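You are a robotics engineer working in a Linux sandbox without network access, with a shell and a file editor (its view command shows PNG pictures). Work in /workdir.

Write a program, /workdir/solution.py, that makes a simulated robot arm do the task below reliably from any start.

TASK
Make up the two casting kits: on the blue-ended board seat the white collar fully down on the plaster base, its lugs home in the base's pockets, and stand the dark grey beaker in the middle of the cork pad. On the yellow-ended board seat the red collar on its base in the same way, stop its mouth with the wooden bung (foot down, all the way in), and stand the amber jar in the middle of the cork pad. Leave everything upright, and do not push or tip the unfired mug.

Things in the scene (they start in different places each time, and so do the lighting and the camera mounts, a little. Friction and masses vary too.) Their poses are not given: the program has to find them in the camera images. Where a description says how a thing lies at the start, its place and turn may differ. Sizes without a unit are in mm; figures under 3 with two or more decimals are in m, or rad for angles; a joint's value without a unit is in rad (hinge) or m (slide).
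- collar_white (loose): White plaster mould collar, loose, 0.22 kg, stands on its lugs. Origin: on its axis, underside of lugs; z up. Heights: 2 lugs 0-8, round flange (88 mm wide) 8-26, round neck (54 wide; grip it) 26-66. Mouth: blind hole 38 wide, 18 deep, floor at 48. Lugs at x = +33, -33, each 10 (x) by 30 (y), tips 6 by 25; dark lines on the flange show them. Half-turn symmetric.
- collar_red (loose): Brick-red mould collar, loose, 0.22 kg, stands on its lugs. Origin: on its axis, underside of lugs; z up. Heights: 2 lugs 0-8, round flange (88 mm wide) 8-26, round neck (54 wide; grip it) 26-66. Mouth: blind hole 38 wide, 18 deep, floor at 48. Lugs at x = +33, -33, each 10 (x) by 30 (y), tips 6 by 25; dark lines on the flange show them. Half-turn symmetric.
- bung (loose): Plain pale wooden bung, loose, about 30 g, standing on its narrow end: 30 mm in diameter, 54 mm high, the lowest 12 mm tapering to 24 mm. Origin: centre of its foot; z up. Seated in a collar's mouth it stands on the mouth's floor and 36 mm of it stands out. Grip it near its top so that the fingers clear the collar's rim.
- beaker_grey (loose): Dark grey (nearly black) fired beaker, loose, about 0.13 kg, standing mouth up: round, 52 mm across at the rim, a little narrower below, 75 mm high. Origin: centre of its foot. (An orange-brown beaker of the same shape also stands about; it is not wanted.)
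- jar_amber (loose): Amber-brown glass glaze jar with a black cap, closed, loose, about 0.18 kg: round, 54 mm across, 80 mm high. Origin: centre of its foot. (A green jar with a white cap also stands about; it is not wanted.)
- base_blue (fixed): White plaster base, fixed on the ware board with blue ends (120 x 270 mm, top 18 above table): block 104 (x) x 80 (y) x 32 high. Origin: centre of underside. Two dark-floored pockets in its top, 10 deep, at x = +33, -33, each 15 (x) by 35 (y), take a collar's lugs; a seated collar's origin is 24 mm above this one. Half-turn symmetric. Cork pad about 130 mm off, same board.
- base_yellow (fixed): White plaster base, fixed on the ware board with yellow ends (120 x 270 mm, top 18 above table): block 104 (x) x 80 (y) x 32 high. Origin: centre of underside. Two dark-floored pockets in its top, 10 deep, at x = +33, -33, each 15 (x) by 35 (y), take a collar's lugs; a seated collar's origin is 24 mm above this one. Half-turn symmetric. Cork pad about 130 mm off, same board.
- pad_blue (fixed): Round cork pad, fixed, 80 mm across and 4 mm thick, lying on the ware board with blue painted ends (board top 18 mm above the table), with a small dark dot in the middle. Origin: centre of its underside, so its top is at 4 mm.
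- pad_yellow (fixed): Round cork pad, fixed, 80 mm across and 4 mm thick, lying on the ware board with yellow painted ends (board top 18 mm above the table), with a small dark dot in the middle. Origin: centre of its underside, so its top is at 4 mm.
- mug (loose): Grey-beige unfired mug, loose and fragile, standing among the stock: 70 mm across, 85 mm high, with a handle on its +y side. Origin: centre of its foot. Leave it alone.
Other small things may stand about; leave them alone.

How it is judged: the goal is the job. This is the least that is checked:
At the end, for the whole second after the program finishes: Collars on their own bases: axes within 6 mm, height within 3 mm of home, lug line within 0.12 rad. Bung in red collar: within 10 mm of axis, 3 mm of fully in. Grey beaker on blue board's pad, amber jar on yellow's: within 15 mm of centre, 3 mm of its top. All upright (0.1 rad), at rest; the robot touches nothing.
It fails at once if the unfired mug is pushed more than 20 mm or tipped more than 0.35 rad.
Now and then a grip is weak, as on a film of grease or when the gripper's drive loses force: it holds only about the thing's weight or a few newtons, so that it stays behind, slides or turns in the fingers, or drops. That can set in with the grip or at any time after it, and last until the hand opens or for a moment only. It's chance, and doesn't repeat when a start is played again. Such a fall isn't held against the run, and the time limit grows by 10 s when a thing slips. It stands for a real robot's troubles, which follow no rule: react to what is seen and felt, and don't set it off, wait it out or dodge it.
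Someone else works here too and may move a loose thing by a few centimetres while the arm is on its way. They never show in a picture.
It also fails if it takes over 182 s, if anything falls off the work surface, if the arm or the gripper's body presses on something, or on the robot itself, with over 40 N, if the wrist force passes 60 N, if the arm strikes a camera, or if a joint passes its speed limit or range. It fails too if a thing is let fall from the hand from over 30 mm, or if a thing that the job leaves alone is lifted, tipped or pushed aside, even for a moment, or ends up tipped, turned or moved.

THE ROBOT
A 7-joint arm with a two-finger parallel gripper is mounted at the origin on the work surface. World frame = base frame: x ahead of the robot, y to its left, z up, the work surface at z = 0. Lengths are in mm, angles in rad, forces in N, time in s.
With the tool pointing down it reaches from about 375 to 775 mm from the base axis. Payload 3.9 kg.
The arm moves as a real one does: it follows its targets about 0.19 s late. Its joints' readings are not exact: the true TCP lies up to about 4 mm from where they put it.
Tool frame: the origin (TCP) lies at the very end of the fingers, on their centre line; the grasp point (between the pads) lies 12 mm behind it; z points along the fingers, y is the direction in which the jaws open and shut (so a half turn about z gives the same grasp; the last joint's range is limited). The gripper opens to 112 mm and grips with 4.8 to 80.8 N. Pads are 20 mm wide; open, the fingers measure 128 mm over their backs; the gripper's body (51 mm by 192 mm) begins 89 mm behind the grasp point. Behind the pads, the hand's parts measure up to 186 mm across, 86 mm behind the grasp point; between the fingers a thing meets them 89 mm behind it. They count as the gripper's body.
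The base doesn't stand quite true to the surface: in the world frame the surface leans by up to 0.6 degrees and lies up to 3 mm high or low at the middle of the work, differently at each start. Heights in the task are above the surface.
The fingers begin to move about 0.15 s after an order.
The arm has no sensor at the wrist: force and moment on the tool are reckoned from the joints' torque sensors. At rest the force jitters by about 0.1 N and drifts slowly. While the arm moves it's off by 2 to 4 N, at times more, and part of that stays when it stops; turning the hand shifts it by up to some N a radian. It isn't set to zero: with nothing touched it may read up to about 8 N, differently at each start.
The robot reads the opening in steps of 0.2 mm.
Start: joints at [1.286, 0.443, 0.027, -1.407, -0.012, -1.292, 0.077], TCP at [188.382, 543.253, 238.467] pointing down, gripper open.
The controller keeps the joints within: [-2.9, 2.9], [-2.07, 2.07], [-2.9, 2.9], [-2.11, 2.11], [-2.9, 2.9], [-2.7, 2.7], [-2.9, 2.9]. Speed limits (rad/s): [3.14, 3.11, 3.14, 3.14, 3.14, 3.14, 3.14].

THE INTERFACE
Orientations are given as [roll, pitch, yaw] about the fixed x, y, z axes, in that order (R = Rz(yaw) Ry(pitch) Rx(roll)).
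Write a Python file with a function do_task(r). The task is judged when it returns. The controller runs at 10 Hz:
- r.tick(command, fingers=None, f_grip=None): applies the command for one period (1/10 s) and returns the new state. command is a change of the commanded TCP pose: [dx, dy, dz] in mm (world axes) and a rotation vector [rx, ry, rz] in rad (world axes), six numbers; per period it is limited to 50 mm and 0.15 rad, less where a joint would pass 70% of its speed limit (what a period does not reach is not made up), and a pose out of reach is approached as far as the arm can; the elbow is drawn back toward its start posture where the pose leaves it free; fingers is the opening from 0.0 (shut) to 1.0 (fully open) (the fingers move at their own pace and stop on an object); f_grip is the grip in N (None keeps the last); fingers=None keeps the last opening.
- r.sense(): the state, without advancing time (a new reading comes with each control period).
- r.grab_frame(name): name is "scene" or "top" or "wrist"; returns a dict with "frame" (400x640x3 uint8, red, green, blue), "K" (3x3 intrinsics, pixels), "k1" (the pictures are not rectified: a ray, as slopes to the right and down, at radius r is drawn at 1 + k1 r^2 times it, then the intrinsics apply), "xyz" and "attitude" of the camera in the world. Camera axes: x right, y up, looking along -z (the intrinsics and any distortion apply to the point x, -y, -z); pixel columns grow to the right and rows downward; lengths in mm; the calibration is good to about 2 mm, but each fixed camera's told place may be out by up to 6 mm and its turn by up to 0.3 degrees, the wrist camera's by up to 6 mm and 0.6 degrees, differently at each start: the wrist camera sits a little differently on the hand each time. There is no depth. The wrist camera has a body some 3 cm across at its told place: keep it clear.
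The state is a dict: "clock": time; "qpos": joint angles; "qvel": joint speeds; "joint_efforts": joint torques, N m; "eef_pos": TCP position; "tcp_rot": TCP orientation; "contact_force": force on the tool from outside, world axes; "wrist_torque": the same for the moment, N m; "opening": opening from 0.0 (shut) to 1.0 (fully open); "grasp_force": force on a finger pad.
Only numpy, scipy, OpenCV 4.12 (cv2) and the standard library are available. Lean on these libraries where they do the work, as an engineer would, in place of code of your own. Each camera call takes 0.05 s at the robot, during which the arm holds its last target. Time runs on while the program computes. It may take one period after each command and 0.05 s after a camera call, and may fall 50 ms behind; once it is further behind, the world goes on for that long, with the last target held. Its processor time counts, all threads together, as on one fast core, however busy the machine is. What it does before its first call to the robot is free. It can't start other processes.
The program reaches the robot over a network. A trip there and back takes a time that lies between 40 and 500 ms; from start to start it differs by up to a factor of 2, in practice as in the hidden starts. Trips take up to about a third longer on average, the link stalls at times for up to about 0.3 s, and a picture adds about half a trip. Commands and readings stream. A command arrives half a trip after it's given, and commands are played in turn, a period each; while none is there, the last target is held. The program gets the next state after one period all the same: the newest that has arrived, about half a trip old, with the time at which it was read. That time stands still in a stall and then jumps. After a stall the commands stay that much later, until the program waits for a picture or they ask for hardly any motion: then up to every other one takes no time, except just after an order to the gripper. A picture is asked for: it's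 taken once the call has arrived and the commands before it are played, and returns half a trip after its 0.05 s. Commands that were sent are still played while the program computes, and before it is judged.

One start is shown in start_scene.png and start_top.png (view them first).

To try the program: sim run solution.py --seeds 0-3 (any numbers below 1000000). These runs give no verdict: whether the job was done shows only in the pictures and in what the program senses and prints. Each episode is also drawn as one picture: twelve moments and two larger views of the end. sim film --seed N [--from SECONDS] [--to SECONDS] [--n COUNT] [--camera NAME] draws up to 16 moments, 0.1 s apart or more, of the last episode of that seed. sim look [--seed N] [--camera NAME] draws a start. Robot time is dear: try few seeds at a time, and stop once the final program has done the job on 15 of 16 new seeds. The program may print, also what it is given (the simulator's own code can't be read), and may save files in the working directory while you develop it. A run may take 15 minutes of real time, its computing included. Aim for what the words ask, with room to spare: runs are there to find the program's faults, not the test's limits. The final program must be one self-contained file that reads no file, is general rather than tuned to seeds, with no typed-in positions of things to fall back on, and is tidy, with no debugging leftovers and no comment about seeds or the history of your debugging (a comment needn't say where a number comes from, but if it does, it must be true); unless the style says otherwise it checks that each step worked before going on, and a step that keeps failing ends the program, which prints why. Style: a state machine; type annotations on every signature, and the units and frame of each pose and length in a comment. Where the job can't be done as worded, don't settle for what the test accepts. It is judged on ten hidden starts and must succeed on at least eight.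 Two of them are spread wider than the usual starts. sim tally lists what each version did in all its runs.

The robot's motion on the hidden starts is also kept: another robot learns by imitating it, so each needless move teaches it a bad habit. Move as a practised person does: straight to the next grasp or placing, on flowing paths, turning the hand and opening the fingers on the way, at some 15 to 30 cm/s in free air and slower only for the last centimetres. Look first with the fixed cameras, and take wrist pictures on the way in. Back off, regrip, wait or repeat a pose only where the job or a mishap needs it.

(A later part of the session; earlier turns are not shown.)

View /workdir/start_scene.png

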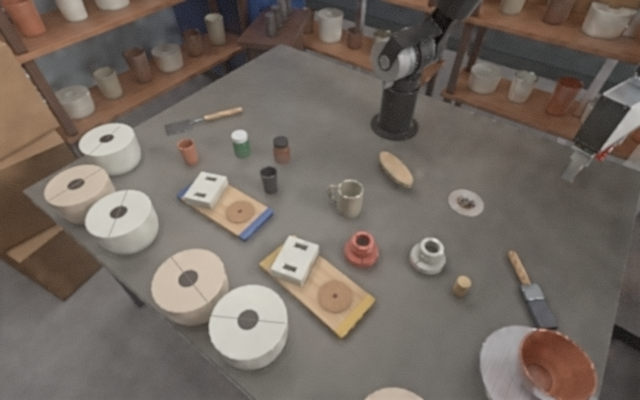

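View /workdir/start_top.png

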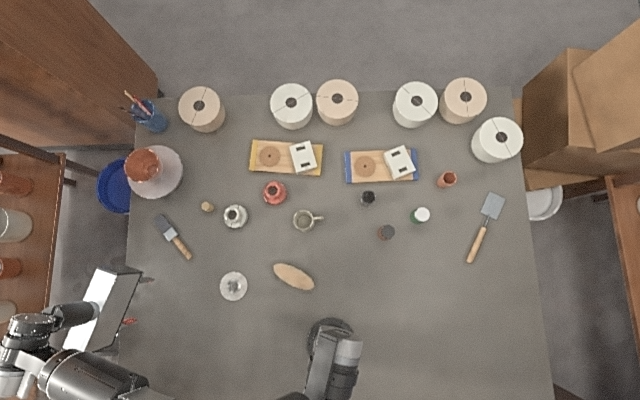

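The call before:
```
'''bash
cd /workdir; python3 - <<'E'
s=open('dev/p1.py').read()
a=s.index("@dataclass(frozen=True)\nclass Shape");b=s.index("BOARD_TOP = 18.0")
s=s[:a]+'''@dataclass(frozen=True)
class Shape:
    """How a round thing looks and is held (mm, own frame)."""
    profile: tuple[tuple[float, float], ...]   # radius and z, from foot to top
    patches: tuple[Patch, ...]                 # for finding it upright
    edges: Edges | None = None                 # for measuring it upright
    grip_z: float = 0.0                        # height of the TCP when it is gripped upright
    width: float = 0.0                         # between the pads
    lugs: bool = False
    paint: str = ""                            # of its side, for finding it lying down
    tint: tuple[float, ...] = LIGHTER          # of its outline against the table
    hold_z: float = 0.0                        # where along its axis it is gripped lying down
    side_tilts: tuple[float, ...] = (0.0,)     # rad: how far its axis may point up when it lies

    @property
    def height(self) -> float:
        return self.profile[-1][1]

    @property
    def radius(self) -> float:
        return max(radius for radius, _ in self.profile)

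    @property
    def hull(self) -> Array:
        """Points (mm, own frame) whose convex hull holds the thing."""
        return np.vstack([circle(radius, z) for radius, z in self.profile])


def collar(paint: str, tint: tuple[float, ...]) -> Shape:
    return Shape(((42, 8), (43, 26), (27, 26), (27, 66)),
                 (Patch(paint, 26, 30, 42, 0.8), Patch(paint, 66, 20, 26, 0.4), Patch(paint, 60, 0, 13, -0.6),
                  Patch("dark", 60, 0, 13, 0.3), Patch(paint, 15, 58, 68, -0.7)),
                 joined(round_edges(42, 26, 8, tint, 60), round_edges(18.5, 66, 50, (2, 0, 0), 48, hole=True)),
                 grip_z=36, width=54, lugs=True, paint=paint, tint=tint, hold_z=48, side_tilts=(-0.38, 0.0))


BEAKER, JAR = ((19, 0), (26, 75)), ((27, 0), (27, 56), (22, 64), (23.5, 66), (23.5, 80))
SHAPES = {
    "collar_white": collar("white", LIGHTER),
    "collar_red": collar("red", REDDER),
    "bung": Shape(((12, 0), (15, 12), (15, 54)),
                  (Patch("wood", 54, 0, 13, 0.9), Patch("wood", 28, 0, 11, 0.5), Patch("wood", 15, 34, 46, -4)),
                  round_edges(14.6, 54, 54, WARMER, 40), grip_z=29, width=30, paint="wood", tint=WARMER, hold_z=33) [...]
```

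GRIP = 14.0                           # N: firm enough to carry, and a thing slides before the arm can press it hard
JAW_ROOM = 30.0                       # mm by which the jaws open wider than a thing
UNUSABLE = 50.0                       # cost from which a hand pose cannot be used


def pointing_down(xyz: Any, yaw: float, pitch: float = 0.0) -> Array:
    """TCP pose at xyz (mm, world frame) with the camera toward yaw; pitch (rad) leans the wrist that way too."""
    return make_pose(xyz, (np.pi, pitch, yaw))


def progress(distance: float, speed: float = SPEED, periods: int = 2) -> Array:
    """Share of a move of that distance (mm) done after each period: speed up, cruise (mm/s), slow down."""
    speed = min(speed, np.sqrt(distance * ACCELERATION)) + 1e-6
    speeding_up = max(speed / ACCELERATION / PERIOD, 1.0)
    count = max(int(np.ceil(distance / speed / PERIOD + speeding_up - 0.3)), periods)
    times = np.arange(count) + 0.5
    pace = np.minimum(np.minimum(times, count - times), speeding_up)
    return np.cumsum(pace) / pace.sum()


def difference(start: Array, goal: Array) -> Array:
    """Shift (mm) and rotation vector (rad), in world axes, from one pose to another."""
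    return np.r_[goal[:3, 3] - start[:3, 3], Rotation.from_matrix(goal[:3, :3] @ start[:3, :3].T).as_rotvec()]


def hand_points(opening: float) -> Array:
    """Points (mm, tool frame) on the fingers at that opening (mm), the gripper's body, the camera and the wrist."""
    half = opening / 2
    fingers = [(x, side * y, z) for side in (-1, 1) for z, width, outer in ((0, 10, 9), (-25, 10, 9), (-50, 15, 18))
               for x in (-width, 0, width) for y in (half, half + outer)]
    body = itertools.product((-26, 26), np.linspace(-96, 96, 9), (-98, -160))
    return np.vstack([fingers, list(body), corners((50, 85), (-5, 30), (-172, -205)), circle(55, -210, 8),
                      circle(65, -280, 8), circle(75, -351, 8)])


def pose_cost(obstacles: Obstacles, tcp: Array, opening: float, current: Array) -> float:
    """How ill a TCP pose suits: for lack of room at that opening (mm), for reach, and for turning from current."""
    points = apply(tcp, hand_points(opening))
    points = points[points[:, 2] < obstacles.top.max(initial=0) + 4]
    gap = np.min(obstacles.gaps(points[:, :2]), where=points[:, 2:] < obstacles.top + 4, initial=np.inf)
    span = np.linalg.norm(apply(tcp, WRIST) - SHOULDER)
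    swing = wrap(yaw_of(tcp) - bearing(tcp))
    unusable = sum((gap < 1, 2 * (not ARM_SPAN[0] < span < ARM_SPAN[1]), 2 * (abs(swing) > 2.4)))
    return float(UNUSABLE * unusable + (max(28 - gap, 0) / 10) ** 2 + 0.35 * swing ** 2
                 + 0.3 * np.linalg.norm(difference(current, tcp)[3:]))


def safe_heights(obstacles: Obstacles, path: Array, opening: float, load: tuple[float, float]) -> Array:
    """Least TCP height at each place (n, 2) of a path; load: radius of the held thing, and how far it hangs (mm)."""
    gaps = obstacles.gaps(path)
    passed = gaps < np.minimum(gaps[0], gaps[-1]) - 3   # nearer on the way than at either end
    gaps -= np.where(passed, WIDE_BERTH, SIDE_ROOM)
    parts = ((opening / 2 + 11, 0), (opening / 2 + 22, -48), (100, -95), load)
    return HEADROOM + np.max([np.where(gaps < radius, obstacles.top, 0).max(axis=1) + hang
                              for radius, hang in parts], axis=0)


def route(start: Array, goal: Array, heights: Callable[[Array], Array], lift: float) -> Array:
    """Commands (n, 6) that take the TCP up, across and down in one arc, overlapped as far as safe heights allow.

    It rises by lift (mm) before it moves sideways, and ends over the goal, no lower than is safe there.
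    """
    here, there, turn = start[:2, 3], goal[:2, 3], difference(start, goal)[3:]
    wrist_turn = wrap(yaw_of(goal) - bearing(goal)) - wrap(yaw_of(start) - bearing(start))
    if abs(wrist_turn + bearing(goal) - bearing(start)) > np.pi:   # the short way would pass the last joint's stop
        turn *= 1 - 2 * np.pi / np.linalg.norm(turn)
    lever = TURN_LEVER * (1 + np.hypot(*turn[:2]) / max(np.linalg.norm(turn), 0.5))   # tilting swings the whole arm
    share = np.r_[0, progress(max(np.linalg.norm(there - here), np.linalg.norm(turn) * lever))][:, None]
    path = here + share * (there - here)
    bulge = min(MIN_REACH + 40, np.linalg.norm(here), np.linalg.norm(there)) - np.linalg.norm(path, axis=1).min()
    path += 5 * share * (1 - share) * max(bulge, 0) * (here + there) / np.linalg.norm(here + there)
    floor = heights(path)
    end_z = max(goal[2, 3], floor[-1])
    under_way = np.linalg.norm(path - here, axis=1) + share[:, 0] * np.hypot(*turn[:2]) * 100 > 2
    floor = np.where(under_way, np.maximum(floor, min(start[2, 3] + lift, end_z)), -np.inf)
    top = max(floor.max(), start[2, 3] + lift, end_z)
    up = np.r_[0, progress(top - start[2, 3], 0.8 * SPEED)] * (top - start[2, 3])
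    down = np.r_[0, progress(top - end_z, 0.6 * SPEED)] * (top - end_z)

    def held(series: Array, times: Array) -> Array:
        return series[np.clip(times, 0, len(series) - 1)]

    across = np.arange(len(path))
    wait = next(n for n in itertools.count() if (start[2, 3] + held(up, across + n) >= floor - 0.01).all())
    sink = next(n for n in itertools.count(max(wait + len(path) - len(down) - 1, 0))
                if (start[2, 3] + held(up, across + wait) - held(down, across + wait - n) >= floor - 0.01).all())
    times = np.arange(max(wait + len(path), len(up), (sink + len(down)) * (down[-1] > 0)))
    return np.diff(np.c_[held(path, times - wait), held(up, times) - held(down, times - sink),
                         held(share, times - wait) * turn], axis=0)


def never() -> bool:
    return False


class Arm:
    """The robot, with a plan of coming commands onto which further moves can be laid."""

    def __init__(self, robot: Any) -> None:
        self.robot = robot
        self.state = robot.sense()
        self.target = self.tcp          # the commanded TCP pose
        self.plan = np.zeros((0, 6))    # mm and rad per period, world axes
        self.jaws = FULL_OPENING        # mm, as ordered
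        self.grip = GRIP                # N, as ordered

    @property
    def tcp(self) -> Array:
        """The TCP's pose as last read."""
        return make_pose(self.state["eef_pos"], self.state["tcp_rot"])

    @property
    def opening(self) -> float:
        """mm between the pads as last read."""
        return self.state["opening"] * FULL_OPENING

    @property
    def push(self) -> float:
        """Upward force on the tool as last read (N, with an unknown offset)."""
        return float(self.state["contact_force"][2])

    @property
    def end(self) -> Array:
        """The commanded TCP pose once the plan has been played."""
        return self.ahead()[-1]

    def ahead(self) -> list[Array]:
        """The commanded TCP pose now and after each planned period."""
        return list(itertools.accumulate(self.plan, lambda pose, step: turned(pose, step, pose[:3, 3]),
                                         initial=self.target))

    def add(self, steps: Array, delay: int = 0) -> None:
        """Lay commands onto the plan, beginning after delay periods."""
        delay = max(delay, 0)
        self.plan = np.pad(self.plan, ((0, max(delay + len(steps) - len(self.plan), 0)), (0, 0)))
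        self.plan[delay:delay + len(steps)] += steps

    def nudge(self, up: float) -> None:
        """Add a vertical step (mm) to the next period."""
        self.add(np.array([[0, 0, up, 0, 0, 0]]))

    def steer(self, goal: Array, speed: float = SPEED, delay: int = 0, periods: int = 2) -> None:
        """Bend the plan, by a straight move at speed (mm/s), so that it ends at that TCP pose."""
        change = difference(self.end, goal)
        distance = max(np.linalg.norm(change[:3]), np.linalg.norm(change[3:]) * TURN_LEVER)
        self.add(np.diff(progress(distance, speed, periods), prepend=0)[:, None] * change, delay)

    def steer_over(self, goal: Array, periods: int = 3) -> None:
        """Bend the plan so that it ends straight above or below that TCP pose."""
        self.steer(raised(goal, self.end[2, 3] - goal[2, 3]), periods=periods)

    def brake(self) -> None:
        self.plan = self.plan[:1] / 2

    def tick(self) -> None:
        """One period: the next planned command, or hold."""
        step, self.plan = self.plan[:1].sum(axis=0), self.plan[1:]
        self.state = self.robot.tick(step, fingers=self.jaws / FULL_OPENING, f_grip=self.grip)
        self.target = turned(self.target, step, self.target[:3, 3])

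    def run(self, leave: int = 0, stop: Callable[[], bool] = never) -> bool:
        """Play the plan until only `leave` periods remain; brake and return False if stop() comes true first."""
        while len(self.plan) > leave:
            self.tick()
            if stop():
                self.brake()
                return False
        return True

    def wait_for(self, done: Callable[[], bool], periods: int) -> bool:
        for _ in range(periods):
            if done():
                return True
            self.tick()
        return done()

    def arrived(self) -> bool:
        miss = difference(self.tcp, self.target)
        return bool(np.linalg.norm(miss[:3]) < 4 and np.linalg.norm(miss[3:]) < 0.03)

    def resync(self) -> None:
        """Come to rest, and accept the pose reached as the commanded one: what a period missed is not made up."""
        self.run()
        if not self.wait_for(self.arrived, 10):
            self.target = self.tcp


class WristCamera:
    def __init__(self, arm: Arm) -> None:
        self.arm = arm
        self.shot = arm.robot.grab_frame("wrist")
        self.told = np.linalg.inv(arm.tcp) @ camera_pose(self.shot)   # camera pose, tool frame
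        self.mount = calibrate_mount(self.shot, self.told)            # the same, corrected

    def masked(self, load: Array | None) -> View:
        """The last picture in the tool frame, with the hand and a load (hull points: mm, tool frame) marked hidden."""
        view, half = View(self.shot, self.mount), self.arm.opening / 2
        for side in (-1, 1):
            view.cover(view.clear, corners((-9, 9), (side * half, side * (half + 9)), (0, -55)), 1)
            view.cover(view.clear, corners((-15, 15), (side * (half + 3), side * (half + 16)), (-52, -100)), 2)
            view.cover(view.clear, corners((-15, 22), (side * half, side * 96), (-98, -104)), 2)
        view.cover(view.clear, corners((-25, 24), (-96, 96), (-105, -170)), 2)
        if load is not None:
            view.cover(view.clear, load, 3)
        return view

    def take(self) -> tuple[View, Array]:
        """A new picture, and the TCP's pose at that moment."""
        self.shot = self.arm.robot.grab_frame("wrist")
        tcp = camera_pose(self.shot) @ np.linalg.inv(self.told)
        view = self.masked(None)
        view.pose = tcp @ self.mount
        return view, tcp

    def rate_plan(self, rating: Callable[[View, Array], float], load: Array | None = None) -> Array:
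        """rating(view, TCP position) for a picture asked for after 0, 1, 2, ... periods of the plan."""
        view, poses, ratings = self.masked(load), self.arm.ahead(), []
        for tcp in poses[:1] + poses[:-1]:   # the arm is about a period behind when the picture is taken
            view.pose = tcp @ self.mount
            ratings.append(rating(view, tcp[:3, 3]))
        return np.array(ratings)


# ------------------------------------------------------------------------------------- grasps for fallen things

class SideGrasp(NamedTuple):
    cost: float
    tcp: Array       # pose
    opening: float   # mm, on the way down
    rights: bool     # whether the thing can be stood up from this grasp, or only be moved


def side_grasps(obstacles: Obstacles, shape: Shape, pose: Array, current: Array, rights: bool) -> SideGrasp:
    """The best grasp on a thing lying at that pose, for a hand now at the pose current.

    To stand it up, the wrist leans over its top, so that a quarter turn leaves the hand leaning the other way.
    """
    axis, centre = pose[:3, 2], apply(pose, np.array([0, 0, shape.hold_z]))
    heading, ground = np.arctan2(axis[1], axis[0]), apply(pose, shape.hull)[:, 2].min()
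    obstacles = obstacles.near(centre[:2], 350)
    half_way = tilt_of(pose) / 2
    leans = (half_way, half_way - 0.2, half_way + 0.15) if rights else (0.0, 0.35, -0.35 * (not shape.lugs))
    holds = [(centre, heading + flip, lean * np.cos(flip), shape.width) for lean in leans for flip in (0, np.pi)]
    if not rights and not shape.lugs:   # by its two ends
        middle = apply(pose, np.array([0, 0, shape.height / 2]))
        holds += [(middle, heading + side * np.pi / 2, 0.0, shape.height) for side in (-1, 1)]
    grasps = []
    for (point, yaw, pitch, width), room, depth in itertools.product(holds, (24, 10), (12, 4)):
        tcp = pointing_down(point, yaw, pitch) @ make_pose((0, 0, depth))
        tcp = raised(tcp, max(ground + 4 + 10 * abs(np.sin(pitch)) - tcp[2, 3], 0))
        cost = pose_cost(obstacles, tcp, width + room, current) + 1.5 * (room < 24) + 1.5 * (depth < 12)
        grasps.append(SideGrasp(cost + 3 * abs(abs(pitch) - half_way * rights), tcp, width + room, rights))
    return min(grasps, key=lambda grasp: grasp.cost)


def put_down_pose(world: World, thing: Thing, grasp: SideGrasp) -> tuple[float, Array]:
    """Cost and pose of the thing on a free spot: upright, or else lying so that it can be stood up next."""
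    shape, obstacles = thing.shape, world.obstacles(thing)
    in_hand = np.linalg.inv(grasp.tcp) @ thing.pose
    spots = Grid(WORK_CENTRE, (300, 500), 35.0).xy.reshape(-1, 2)
    reach = np.linalg.norm(spots, axis=1)
    spots = spots[(reach > 440) & (reach < 700) & (spots[:, 0] > 300)]
    spots = spots[obstacles.gaps(spots).min(axis=1) > shape.radius + (25 if grasp.rights else 45)]
    options = [(np.inf, thing.pose)]
    for xy in sorted(spots, key=lambda spot: np.linalg.norm(spot - thing.xy))[:24]:
        z, near = world.surface.height(xy), obstacles.near(xy, 350)
        if grasp.rights:
            upright = make_pose((*xy, z))
            upright[:3, :3] = levelled(thing.pose)[:3, :3]
            poses = [turned(upright, np.r_[0, 0, 0, 0, 0, spin], upright[:3, 3]) for spin in np.arange(-1.2, 1.3, 0.4)]
        else:
            poses = []
            for side in (-1, 1):   # across the arm, where the wrist can lean either way
                spin = np.arctan2(xy[1], xy[0]) + side * np.pi / 2 - np.arctan2(thing.pose[1, 2], thing.pose[0, 2])
                pose = turned(thing.pose, np.r_[xy - thing.xy, 0, 0, 0, spin], np.r_[thing.xy, 0])
                poses.append(raised(pose, z - apply(pose, shape.hull)[:, 2].min()))
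        for pose in poses:
            tcp = pose @ np.linalg.inv(in_hand)
            cost = pose_cost(near, tcp, grasp.opening, grasp.tcp) + np.linalg.norm(xy - thing.xy) / 200
            if not grasp.rights and cost < UNUSABLE:
                cost += side_grasps(near, shape, pose, tcp, True).cost
            options.append((cost, pose))
    return min(options, key=lambda option: option[0])


# ----------------------------------------------------------------------------------------------- state machine

class State(Enum):
    SET_OFF = auto()     # plan the way to the next thing
    VERIFY = auto()      # on leaving, see that the thing just let go is home
    AIM = auto()         # arrive over the next thing and measure it
    GRASP = auto()
    CARRY = auto()
    ALIGN = auto()       # over the site, measure it and the thing in the hand
    SET_DOWN = auto()
    SEARCH = auto()      # find a thing that is not where it should be
    PICK_FALLEN = auto()
    PUT_FALLEN = auto()
    FINISH = auto()
    DONE = auto()


MAX_MISHAPS = 7          # for any one thing
LOOK_ROOM = 32.0         # mm between the finger tips and a thing's top when it is measured
HOVER = 22.0             # mm above its home at which a thing is aligned
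LEAD = 3.8               # mm that the command may run ahead of the arm where contact is expected
TOUCH = 5.0              # N


class Job:
    """The state machine: each state is a method that returns the next state."""

    def __init__(self, robot: Any) -> None:
        self.arm = Arm(robot)
        self.world = World([View(robot.grab_frame(name)) for name in ("top", "scene")])
        self.camera = WristCamera(self.arm)
        self.queue = self.shortest_order()
        self.unverified: list[Thing] = []   # things let go, or perhaps knocked, that have not been seen home since
        self.suspect: set[Thing] = set()    # things at home near which something fell
        self.in_hand = np.eye(4)            # pose of the held thing, tool frame
        self.held_width = 0.0               # mm between the pads when it was gripped
        self.proud = 0.0                    # mm above its home at which the last thing touched down
        self.second_try = False             # whether the held thing has already been offered to its site
        self.put_down = np.eye(4)           # pose in which a fallen thing is to be put down

    def run(self) -> None:
        state = State.SET_OFF
        while state is not State.DONE:
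            state = getattr(self, state.name.lower())()

    # -- bookkeeping

    @property
    def thing(self) -> Thing:
        return self.queue[0]

    def say(self, message: str) -> None:
        print(f"{self.arm.state['clock']:5.1f} s  {message}")

    def mishap(self, what: str) -> None:
        self.say(f"{self.thing.name} {what}")
        self.thing.mishaps += 1
        if self.thing.mishaps > MAX_MISHAPS:
            raise GiveUp(f"{self.thing.name} went wrong {self.thing.mishaps} times; the last time it {what}")

    def shortest_order(self) -> list[Thing]:
        """The order of work with the least empty travel, the red collar coming before its bung."""
        things = self.world.things

        def travel(order: tuple[Thing, ...]) -> float:
            starts = [self.arm.target[:2, 3]] + [thing.site.pose[:2, 3] for thing in order]
            return sum(float(np.linalg.norm(thing.xy - start)) for thing, start in zip(order, starts))

        orders = itertools.permutations(thing for thing in things.values() if thing.site)
        return list(min((order for order in orders if order.index(things["collar_red"]) < order.index(things["bung"])),
                        key=travel))

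    def dropped(self) -> bool:
        return self.arm.opening < self.held_width - 9

    def lost_it(self) -> State:
        """React to the held thing having left the fingers."""
        thing, place = self.thing, self.arm.tcp[:2, 3]
        self.mishap("slipped out of the fingers")
        self.arm.brake()
        self.arm.jaws = thing.shape.width + JAW_ROOM
        if np.linalg.norm(place - thing.xy) < 25 and not thing.fallen:
            return State.SET_OFF
        thing.pose, thing.settled = make_pose((*place, self.world.surface.height(place))), False
        self.suspect |= {other for other in self.world.things.values()
                         if other.placed and np.linalg.norm(other.xy - place) < 200}
        return State.SEARCH

    # -- poses

    def grasp_pose(self) -> Array:
        """The TCP pose in which to grip the current thing; the hand leans only if it could not reach otherwise."""
        thing, current = self.thing, self.arm.end
        obstacles = self.world.obstacles(thing).near(thing.xy, 150)
        lean = thing.pose @ np.linalg.inv(levelled(thing.pose))
        point = thing.pose[:3, 3] + (0, 0, thing.shape.grip_z)
        yaws = np.r_[yaw_of(current), bearing(thing.pose) + np.arange(-1.65, 1.66, 0.15)]
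        best = (np.inf, current)
        for pitch in (0.0, 0.1, -0.1, 0.25, -0.25):
            poses = [lean @ raised(pointing_down(point, yaw, pitch), 10 * abs(pitch)) for yaw in yaws]
            costs = [pose_cost(obstacles, pose, thing.shape.width + JAW_ROOM, current) for pose in poses]
            if min(costs) < best[0] - UNUSABLE / 2:
                best = (min(costs), poses[int(np.argmin(costs))])
            if best[0] < UNUSABLE:
                break
        if best[0] > 2 * UNUSABLE:
            raise GiveUp(f"{thing.name} is out of reach")
        return best[1]

    def place_pose(self, choose_yaw: bool = False) -> Array:
        """The TCP pose that brings the held thing home: with the best yaw, or else the one nearest to that planned."""
        thing, current = self.thing, self.arm.end
        home = self.world.home(thing)
        tcp = home @ np.linalg.inv(self.in_hand)
        spins = wrap(yaw_of(current) - yaw_of(tcp), np.pi) + np.arange(-1.65, 1.66, 0.15) * choose_yaw
        spins = np.array([0, np.pi]) if thing.shape.lugs else np.r_[spins, spins + np.pi]
        poses = [turned(tcp, np.r_[0, 0, 0, 0, 0, spin], home[:3, 3]) for spin in np.unique(spins)]
        if not choose_yaw:
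            return min(poses, key=lambda pose: abs(wrap(yaw_of(pose) - yaw_of(current))))
        obstacles = self.world.obstacles(thing).near(home[:2, 3], 150)
        return min(poses, key=lambda pose: pose_cost(obstacles, pose, thing.shape.width + JAW_ROOM, current))

    def load_hull(self) -> Array:
        """Points round the held thing (mm, tool frame)."""
        return apply(self.in_hand, self.thing.shape.hull)

    # -- actions

    def head_for(self, goal: Array, lift: float = 0.0, holding: bool = False) -> None:
        """Plan an arc to that TCP pose, over everything in the way, rising by lift (mm) first."""
        arm, start = self.arm, self.arm.end
        obstacles = self.world.obstacles(self.thing if holding else None)
        radius, hang = 0.0, 0.0
        if holding:
            offsets = np.vstack([self.load_hull() @ pose[:3, :3].T for pose in (start, goal)])
            radius, hang = np.hypot(*offsets[:, :2].T).max(), 8 * self.thing.shape.lugs - offsets[:, 2].min()
        if min(tilt_of(start), tilt_of(goal)) < np.pi - 0.4:   # a leaning hand reaches far out to the side
            radius, hang = 150.0, max(hang + 10, 15.0)
        opening = max(arm.opening, arm.jaws)
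        arm.add(route(start, goal, lambda path: safe_heights(obstacles, path, opening, (radius, hang)), lift),
                len(arm.plan) - 2)

    def descend_and_grip(self, width: float, grip: float) -> bool:
        """Finish the planned descent and close on the current thing, about width (mm) across, with grip (N)."""
        arm, rest = self.arm, self.arm.push
        if not arm.run(stop=lambda: arm.push - rest > 2.5 * TOUCH):
            arm.steer(raised(arm.tcp, 30))
            self.mishap("was in the fingers' way")
            return False
        opening, arm.jaws, arm.grip = arm.jaws, 0.0, grip
        arm.nudge(0.8)   # the arm is still settling, and would press the gripped thing on the table
        arm.wait_for(lambda: arm.opening < width + 6 and arm.state["grasp_force"] > 0.5 * grip
                     or arm.opening < width - 12, 15)
        DEBUG("grasp", arm.opening, arm.state["grasp_force"], arm.tcp[:3, 3] - arm.target[:3, 3])
        if not arm.arrived() or not width - 12 < arm.opening < width + 6:
            arm.jaws = opening
            arm.resync()
            self.mishap("was not gripped")
            return False
        self.held_width, self.in_hand = arm.opening, np.linalg.inv(arm.tcp) @ self.thing.pose
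        return True

    def lower(self, goal: Array, guard: float) -> float:
        """Lower the held thing toward that TCP pose until it touches, creeping for the last guard mm.

        Returns how far above the pose it touched (mm).
        """
        arm, slow_z = self.arm, goal[2, 3] + guard
        pushes, pace = [arm.push] * 3, 0.0
        while (arm.push - np.median(pushes[-8:-1]) < TOUCH and arm.push - pushes[0] < 2 * TOUCH
               and arm.tcp[2, 3] > goal[2, 3] - 7 and len(pushes) < 80 and not self.dropped()):
            z = arm.target[2, 3]
            pace = min(pace + 5, 1.0 + 0.35 * max(z - slow_z, 0), 16)
            arm.nudge(max(-pace, min(min(arm.tcp[2, 3], slow_z) - LEAD - z, 0)))
            arm.tick()
            pushes.append(arm.push)
        DEBUG("touch", arm.tcp[2, 3] - goal[2, 3], arm.tcp[:3, 3], arm.state["contact_force"], pushes[0], len(pushes))
        arm.plan = arm.plan[:0]
        arm.nudge(arm.tcp[2, 3] - arm.target[2, 3])   # take the pressure off
        return float(arm.tcp[2, 3] - goal[2, 3])

    def let_go(self) -> None:
        arm, gripped = self.arm, self.arm.opening
        arm.jaws = min(self.held_width + JAW_ROOM - 6, FULL_OPENING)
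        arm.tick()
        if not arm.wait_for(lambda: arm.opening > gripped + 0.5, 20):
            raise GiveUp("the fingers do not open")

    def measure_load(self, view: View, tcp: Array) -> None:
        """Update the held thing's pose in the hand from a wrist picture taken at that TCP pose."""
        shape, expected = self.thing.shape, tcp @ self.in_hand
        best = Fit(expected, 0.0, 0.0)
        for slide in (0, 8, 16, 24):
            fit = fit_edges(view, shape.edges, raised(expected, -slide), (1.5, 1.5, 3, 0.003, 0.003, 1e-4), 4, shape)
            if fit.support > best.support + 0.1:
                best = fit
            if best.support > 0.65:
                break
        if shape.lugs and best.support < 0.65:
            fit = fit_edges(view, shape.edges, best.pose, (3, 3, 4, 0.1, 0.1, 1e-4), 8, shape, pivot=tcp[:3, 3])
            best = fit if fit.support > best.support + 0.2 else best
        slid, tipped = expected[2, 3] - best.pose[2, 3], np.linalg.norm(difference(expected, best.pose)[3:5])
        DEBUG("load", slid, tipped, best[1:])
        if best.support < 0.5:
            return
        if abs(slid) > 5.5 or tipped > 0.05:
            self.say(f"{self.thing.name} has shifted in the fingers")
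        else:   # its height is known better from before the grasp
            best = fit_edges(view, shape.edges, expected, (1.5, 1.5, 0.01, 1e-4, 1e-4, 1e-4), 3, shape)
        lined = with_lug_line(view, best.pose, shape)
        spun = lined is not None and abs(wrap(yaw_of(lined) - yaw_of(best.pose))) > 0.07
        self.in_hand = np.linalg.inv(tcp) @ (lined if spun else best.pose)
        DEBUG("in_hand", self.in_hand[:3, 3], spun, best[1:])

    def look_with_load(self) -> None:
        """Take a wrist picture, and measure the held thing and the sites in it."""
        view, tcp = self.camera.take()
        self.measure_load(view, tcp)
        view.cover(view.clear, apply(tcp, self.load_hull()), 3)
        self.world.measure_sites(view, tcp[:3, 3])

    def is_home(self, view: View, thing: Thing) -> bool:
        """Whether this wrist picture shows the thing at home; if so, its place is noted."""
        shape, home = thing.shape, self.world.home(thing)
        fit = fit_edges(view, shape.edges, home, (3, 3, 3, 0.003, 0.003, 1e-4), 7, shape)
        offset = apply(np.linalg.inv(home), fit.pose[:3, 3])
        lined = with_lug_line(view, fit.pose, shape)
        askew = 0.0 if lined is None else wrap(yaw_of(lined) - yaw_of(home), np.pi)
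        DEBUG("verify", offset, askew, fit[1:])
        if shape.lugs:
            good = abs(offset[:2]).max() < 4.5 and abs(askew) < 0.1 and offset[2] + self.proud < 10
        else:
            good = np.hypot(*offset[:2]) < 8 and offset[2] < 8
        if good and fit.support > 0.45:
            thing.pose = make_pose((*fit.pose[:2, 3], home[2, 3]))
            self.say(f"{thing.name} is home")
        return bool(good and fit.support > 0.45)

    # -- states

    def set_off(self) -> State:
        arm = self.arm
        if self.queue:
            thing = self.thing
            look = raised(self.grasp_pose(), thing.shape.height - thing.shape.grip_z + LOOK_ROOM)
            self.head_for(look)
            if arm.end[2, 3] > look[2, 3] + 15:
                arm.steer(look, 0.6 * SPEED, len(arm.plan) - 2)
        elif self.unverified:
            arm.steer(raised(arm.end, 80), 0.7 * SPEED)
        if self.unverified:
            return State.VERIFY
        return State.AIM if self.queue else State.FINISH

    def verify(self) -> State:
        thing = self.unverified.pop()
        shape, home = thing.shape, self.world.home(thing)

        def in_sight(view: View, hand: Array) -> float:
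            return edges_in_view(view, shape.edges, home, shape)[1].mean() * (hand[2] > home[2, 3] + shape.height + 10)

        sight = self.camera.rate_plan(in_sight)
        self.arm.run(leave=len(self.arm.plan) - int(np.argmax(sight > 0.9 * sight.max())))
        view, tcp = self.camera.take()
        if self.is_home(view, thing):
            self.arm.tick()
            self.world.measure_sites(view, tcp[:3, 3])
            return State.AIM if self.queue else State.FINISH
        self.arm.brake()
        self.queue.insert(0, thing)
        thing.placed = False
        self.mishap("is not home")
        return State.SEARCH

    def aim(self) -> State:
        thing, arm, world = self.thing, self.arm, self.world
        arm.run(leave=min(len(arm.plan) - 1, 8))
        arm.jaws = thing.shape.width + JAW_ROOM
        arm.run(leave=1)
        view, tcp = self.camera.take()
        fit = world.measure_standing(view, thing)
        DEBUG("aim", thing.name, thing.pose[:3, 3], fit.pose[:3, 3], fit[1:], tilt_of(fit.pose))
        if fit.support < 0.55:
            self.mishap("is not where it was expected")
            return State.SEARCH
        shift = np.linalg.norm(fit.pose[:2, 3] - thing.pose[:2, 3])
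        pose = levelled(fit.pose) if tilt_of(fit.pose) < 0.06 else fit.pose
        lined = with_lug_line(view, pose, thing.shape)
        thing.pose = pose if lined is None else lined
        if lined is None or fit.seen < 0.5 or np.linalg.norm(thing.xy - tcp[:2, 3]) > 100:
            self.mishap(f"is {shift:.0f} mm from where it was expected and not in full view")
            return State.SET_OFF
        world.follow_neighbours(view, thing)
        grasp = self.grasp_pose()
        sideways = difference(arm.end, grasp)
        arm.steer_over(grasp)
        detour = np.hypot(*sideways[:2]) + 60 * np.linalg.norm(sideways[3:]) > 12
        arm.steer(grasp, 0.55 * SPEED, delay=(len(arm.plan) - 1) * detour)
        arm.tick()
        if thing.settled:
            world.surface.add(thing.xy, thing.pose[2, 3], 2.5)
        world.measure_sites(view, tcp[:3, 3])
        return State.GRASP

    def grasp(self) -> State:
        thing = self.thing
        if not self.descend_and_grip(thing.shape.width, GRIP):
            return State.SEARCH
        self.in_hand[1, 3] = 0.0   # the jaws have centred it
        self.second_try = False
        return State.CARRY

    def carry(self) -> State:
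        thing, arm, site = self.thing, self.arm, self.thing.site
        site.free = thing.name != "bung"
        self.head_for(raised(self.place_pose(choose_yaw=True), HOVER), holding=True,
                      lift=thing.shape.height - thing.shape.grip_z + 8)

        def range_if_whole(view: View, hand: Array) -> float:
            distance, share = site.sighting(view, hand)
            return distance + 150 * (1 - share) if share > WHOLE + 0.15 else np.inf

        if site.free and site.measured_from > 190:
            ranges = self.camera.rate_plan(range_if_whole, self.load_hull())
            if ranges.min() < site.measured_from - 20:
                if not arm.run(len(arm.plan) - int(ranges.argmin()), self.dropped):
                    return self.lost_it()
                self.look_with_load()
                arm.steer_over(self.place_pose(), max(len(arm.plan), 2))
        return State.ALIGN

    def align(self) -> State:
        thing, arm, site = self.thing, self.arm, self.thing.site
        if not arm.run(0, self.dropped):
            return self.lost_it()
        self.look_with_load()
        if self.dropped():
            return self.lost_it()
        if site.measured_from == np.inf:   # the thing has hidden it all the way: look from farther back
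            self.mishap("hides its place")
            hover = raised(self.place_pose(), HOVER)
            self.head_for(hover @ make_pose((-100, 0, -30)), holding=True)
            if not arm.run(0, self.dropped):
                return self.lost_it()
            self.look_with_load()
            self.head_for(raised(self.place_pose(), HOVER), holding=True)
            return State.ALIGN
        return State.SET_DOWN

    def set_down(self) -> State:
        thing, arm = self.thing, self.arm
        goal = self.place_pose()
        arm.steer_over(goal)
        if np.linalg.norm(arm.plan.sum(axis=0) * (1, 1, 1, 60, 60, 60)) > 8:
            arm.run(stop=self.dropped)
        self.proud = self.lower(goal, 10 if thing.shape.lugs else 4)
        if self.dropped():
            return self.lost_it()
        if thing.site.is_base and self.proud > 5.5 and not self.second_try:
            self.mishap(f"touched down {self.proud:.0f} mm high")
            self.second_try, thing.site.pinned_from = True, np.inf
            arm.steer(raised(goal, HOVER + self.proud), 0.4 * SPEED)
            return State.ALIGN
        self.let_go()
        thing.pose, thing.placed, thing.settled, thing.site.free = self.world.home(thing), True, False, False
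        self.unverified.append(self.queue.pop(0))
        return State.SET_OFF

    def search(self) -> State:
        """Look for the current thing from above its last known place, then from ever farther round it."""
        thing, arm, world = self.thing, self.arm, self.world
        thing.settled, self.proud = False, 0.0
        direction, reach = np.arctan2(thing.xy[1], thing.xy[0]), np.linalg.norm(thing.xy)
        vantages = [(direction, np.clip(reach - 50, 420, 700), 210), (direction, 380, 300)]
        vantages += [(angle, 400, 300) for angle in (direction + 0.6, direction - 0.6) if abs(angle) < 1.2]
        for angle, radius, z in vantages:
            self.head_for(pointing_down((radius * np.cos(angle), radius * np.sin(angle), z), angle), lift=10)
            arm.run(leave=len(arm.plan) // 2)
            arm.jaws = FULL_OPENING
            arm.resync()
            view, tcp = self.camera.take()
            if (thing.name != "bung" or world.things["collar_red"].placed) and self.is_home(view, thing):
                thing.placed, thing.site.free = True, False
                self.queue.pop(0)
                return State.SET_OFF
            fit = world.look_for(view, thing, apply(tcp, np.array([110, 0, 0]))[:2], z + 110)
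            if fit.support > 0.55:
                thing.pose = fit.pose
                self.say(f"{thing.name} is found {'lying' if thing.fallen else 'standing'} at {thing.xy.round()}")
                if not thing.fallen:
                    return State.SET_OFF
                if np.linalg.norm(thing.xy) > MAX_REACH + 120:
                    raise GiveUp(f"{thing.name} has rolled out of reach")
                return State.PICK_FALLEN
        raise GiveUp(f"{thing.name} is nowhere to be seen")

    def pick_fallen(self) -> State:
        thing, arm, world = self.thing, self.arm, self.world
        direction = np.arctan2(thing.xy[1], thing.xy[0])
        radius = np.clip(np.linalg.norm(thing.xy) - 30, 400, 760)
        self.head_for(pointing_down((radius * np.cos(direction), radius * np.sin(direction), 130), direction))
        arm.resync()
        fit = world.look_for(self.camera.take()[0], thing, thing.xy, 60)
        if fit.support < 0.5:
            self.mishap("has rolled on")
            return State.SEARCH
        thing.pose = fit.pose
        if not thing.fallen:
            return State.SET_OFF
        for rights in (True, False):
            grasp = side_grasps(world.obstacles(thing), thing.shape, thing.pose, arm.end, rights)
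            cost, self.put_down = put_down_pose(world, thing, grasp) if grasp.cost < UNUSABLE else (np.inf, None)
            DEBUG("side", rights, grasp.cost, cost, grasp.tcp[:3, 3], grasp.opening, thing.pose[:3, 2])
            if cost < UNUSABLE:
                break
        else:
            raise GiveUp(f"{thing.name} lies where the hand cannot take it")
        arm.jaws = grasp.opening
        self.head_for(raised(grasp.tcp, 60))
        arm.resync()
        arm.steer(grasp.tcp, 0.3 * SPEED)
        width = thing.shape.height if abs(grasp.tcp[:3, 1] @ thing.pose[:3, 2]) > 0.5 else thing.shape.width
        return State.PUT_FALLEN if self.descend_and_grip(width, 1.4 * GRIP) else State.SEARCH

    def put_fallen(self) -> State:
        thing, arm = self.thing, self.arm
        goal = self.put_down @ np.linalg.inv(self.in_hand)
        self.head_for(raised(goal, 40), lift=40, holding=True)
        if not arm.run(stop=self.dropped):
            return self.lost_it()
        arm.resync()
        arm.steer_over(goal)
        self.lower(goal, 10)
        if self.dropped():
            return self.lost_it()
        self.let_go()
        thing.pose = self.put_down
        thing.settled = not thing.fallen
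        self.mishap("had to be moved to a free spot" if thing.fallen else "had to be stood up")
        return State.PICK_FALLEN if thing.fallen else State.SET_OFF

    def finish(self) -> State:
        """Look again at whatever may have been knocked, then stop."""
        if self.suspect:
            thing = self.suspect.pop()
            self.head_for(pointing_down(thing.pose[:3, 3] + (0, 0, thing.shape.height + 50), bearing(thing.pose)))
            self.arm.run(leave=1)
            self.unverified.append(thing)
            self.proud = 0.0
            return State.VERIFY
        self.arm.run()
        self.say("both kits are made up")
        return State.DONE


def do_task(r: Any) -> None:
    try:
        Job(r).run()
    except GiveUp as reason:
        print(f"Giving up: {reason}")
E
cat dev/p1.py dev/p2.py dev/tail.py > dev/full.py
cat > dev/t10.py <<'E'
from lib import *
ims=[]
for s in (8,9,10,11):
    L,j=load(f'd{s}')
    for _,a in L['notes']:
        if a[0]=='DROP':
            v,tcp=shot(L,j,a[3]);th=j.world.things[a[1]];t=time.process_time()
            f=j.world.look_for(v,th,apply(tcp,np.array([110,0,0]))[:2],320);t=time.process_time()-t
            print(s,a[1],f.pose[:3,3],round(tilt_of(f.pose),2),np.round(f[1:],2),round(t,2))
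            fall=tilt_of(f.pose)>.8
            e=outline_edges(th.shape,apply(np.linalg.inv(f.pose),v.pose[:3,3])) if fall else th.shape.edges
            im=draw(v,[(e,f.pose,None if fall else th.shape)],3);c=v.project(apply(f.pose,np.array([0,0,th.shape.height/2])))*3
            u=(v.project(apply(f.pose,np.array([0,0,th.shape.height])))*3).astype(int);cv2.circle(im,tuple(np.clip(u,-9999,9999).tolist()),5,(0,0,255),-1)
            im=cv2.getRectSubPix(im,(400,400),tuple(np.clip(c,0,1900).tolist()));cv2.putText(im,f'{s} {a[1]} {f.support:.2f}',(5,20),0,.6,(0,255,255),2);ims.append(im)
            if fall and f.support>.5:
                th.pose=f.pose
                for r in (True,False):
                    t=time.process_time();g=side_grasps(j.world.obstacles(th),th.shape,th.pose,tcp,r);c,p=put_down_pose(j.world,th,g);print('     ',r,round(g.cost,1),round(c,1),g.opening,p[:3,3],round(time.process_time()-t,2))
while len(ims)%5: ims.append(ims[0]*0)
cv2.imwrite('pics/a.png',np.vstack([np.hstack(ims[i:i+5]) for i in range(0,len(ims),5)]))
E
python3 dev/t10.py
```

View /workdir/pics/a.png

```text
         look_for [(0.69, 0.36), (1.0, 0.41), (0.0, 0.0), (0.0, 0.0), (0.0, 0.0)]
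8 beaker_grey [605.05 228.64  20.84] 1.55 [1.   0.41] 0.31
         look_for [(1.0, 0.99), (0.95, 0.52), (0.87, 0.39), (0.84, 0.36), (1.0, 0.47)]
8 collar_white [604.1  378.8    5.32] 0.25 [1.   0.99] 0.89
         look_for [(0.87, 0.28), (0.94, 0.86), (0.0, 0.0), (0.0, 0.0), (0.0, 0.0)]
8 collar_red [486.35 113.8   48.47] 1.93 [0.94 0.86] 0.29
      True 0.9 2.0 78 [550.  60.   0.] 0.12
      False 0.2 4.0 78 [522.56 100.07  49.41] 0.68
         look_for [(0.51, 0.34), (1.0, 0.35), (0.0, 0.0), (0.0, 0.0), (1.0, 0.31)]
8 jar_amber [ 592.83 -444.2    26.79] 1.57 [1.   0.35] 0.49
         look_for [(1.0, 0.35), (0.0, 0.0)]
8 bung [ 629.11 -205.66    6.94] 0.0 [1.   0.35] 0.12
         look_for [(0.86, 0.29), (1.0, 0.79), (0.0, 0.0), (0.0, 0.0), (0.0, 0.0)]
9 collar_red [485.55 329.04  46.27] 1.89 [1.   0.79] 0.31
      True 106.5 0.9 78 [410. 305.   0.] 0.11
      False 0.3 2.9 78 [388.86 398.11  49.  ] 0.6
         look_for [(1.0, 0.62), (1.0, 0.97)]
9 bung [591.41 395.85   8.12] 1.47 [1.   0.97] 0.15
      True 105.5 1.4 40 [445. 445.   0.] 0.11
      False 0.7 2.9 78 [319.32 427.15  13.75] 0.32
         look_for [(0.64, 0.47), (0.61, 0.56), (0.96, 0.38), (0.85, 0.41), (1.0, 0.12)]
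9 beaker_grey [783.18  45.81  19.08] 1.48 [0.61 0.56] 0.45
      True 163.4 2.2 75 [ 550. -115.    0.] 0.09
      False 2.5 4.8 75 [ 430.67 -219.48   18.98] 0.56
         look_for [(1.0, 0.94), (1.0, 0.2), (1.0, 0.28), (0.84, 0.29), (1.0, 0.45)]
9 collar_white [ 564.93 -249.1    -0.91] 0.01 [1.   0.94] 0.77
         look_for [(0.82, 0.21), (1.0, 0.88), (0.68, 0.28), (0.81, 0.26), (0.0, 0.0)]
9 jar_amber [ 533.83 -471.68   24.82] 1.6 [1.   0.88] 0.33
      True 162.6 0.9 77 [ 550. -430.    0.] 0.12
      False 0.0 2.7 77 [ 488.2  -494.68   28.61] 0.66
         look_for [(1.0, 0.4), (0.7, 0.5), (0.0, 0.0), (0.0, 0.0), (0.0, 0.0)]
10 beaker_grey [269.84 516.02  18.92] 1.49 [0.7 0.5] 0.31
      True 63.9 1.3 75 [445. 515.   0.] 0.11
      False 4.1 2.6 99 [347.43 435.22  19.49] 0.32
         look_for [(0.65, 0.56), (1.0, 0.59), (0.81, 0.25), (0.81, 0.31), (0.77, 0.32)]
10 jar_amber [438.    90.68  26.98] 1.55 [1.   0.59] 0.43
      True 74.5 1.1 77 [480. 200.   0.] 0.1
      False 5.4 1.9 104 [463.67 199.64  26.99] 0.31
         look_for [(0.9, 0.98), (1.0, 0.33), (0.42, 0.36), (0.42, 0.42), (1.0, 0.49)]
10 collar_white [ 547.64 -204.47    0.66] 0.01 [0.9  0.98] 0.76
         look_for [(1.0, 0.9), (1.0, 0.23), (1.0, 0.17), (1.0, 0.15), (0.0, 0.0)]
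10 collar_red [569.01  30.27   5.94] 0.02 [1.  0.9] 0.48
         look_for [(1.0, 0.35), (1.0, 0.35)]
10 bung [544.76 315.63   8.43] 0.0 [1.   0.35] 0.22
         look_for [(0.79, 0.86), (0.91, 0.43), (0.81, 0.31), (0.81, 0.26), (0.0, 0.0)]
11 jar_amber [531.4   32.28  -1.02] 0.0 [0.79 0.86] 0.36
         look_for [(1.0, 0.95), (1.0, 0.14), (1.0, 0.94), (1.0, 0.96), (1.0, 0.24)]
11 collar_red [ 621.95 -140.42   47.56] 0.01 [1.   0.96] 0.51
         look_for [(0.85, 0.93), (1.0, 0.27), (0.85, 0.95), (0.87, 0.61), (0.6, 0.53)]
11 collar_white [ 527.65 -206.47    1.41] 0.21 [0.85 0.95] 0.73
         look_for [(1.0, 0.41), (0.82, 0.76), (0.0, 0.0), (0.0, 0.0), (1.0, 0.45)]
11 beaker_grey [513.21 542.46  20.4 ] 1.5 [0.82 0.76] 0.39
      True 1.4 1.3 75 [410. 410.   0.] 0.12
      False 1.9 2.4 75 [417.57 505.43  20.47] 0.67
```

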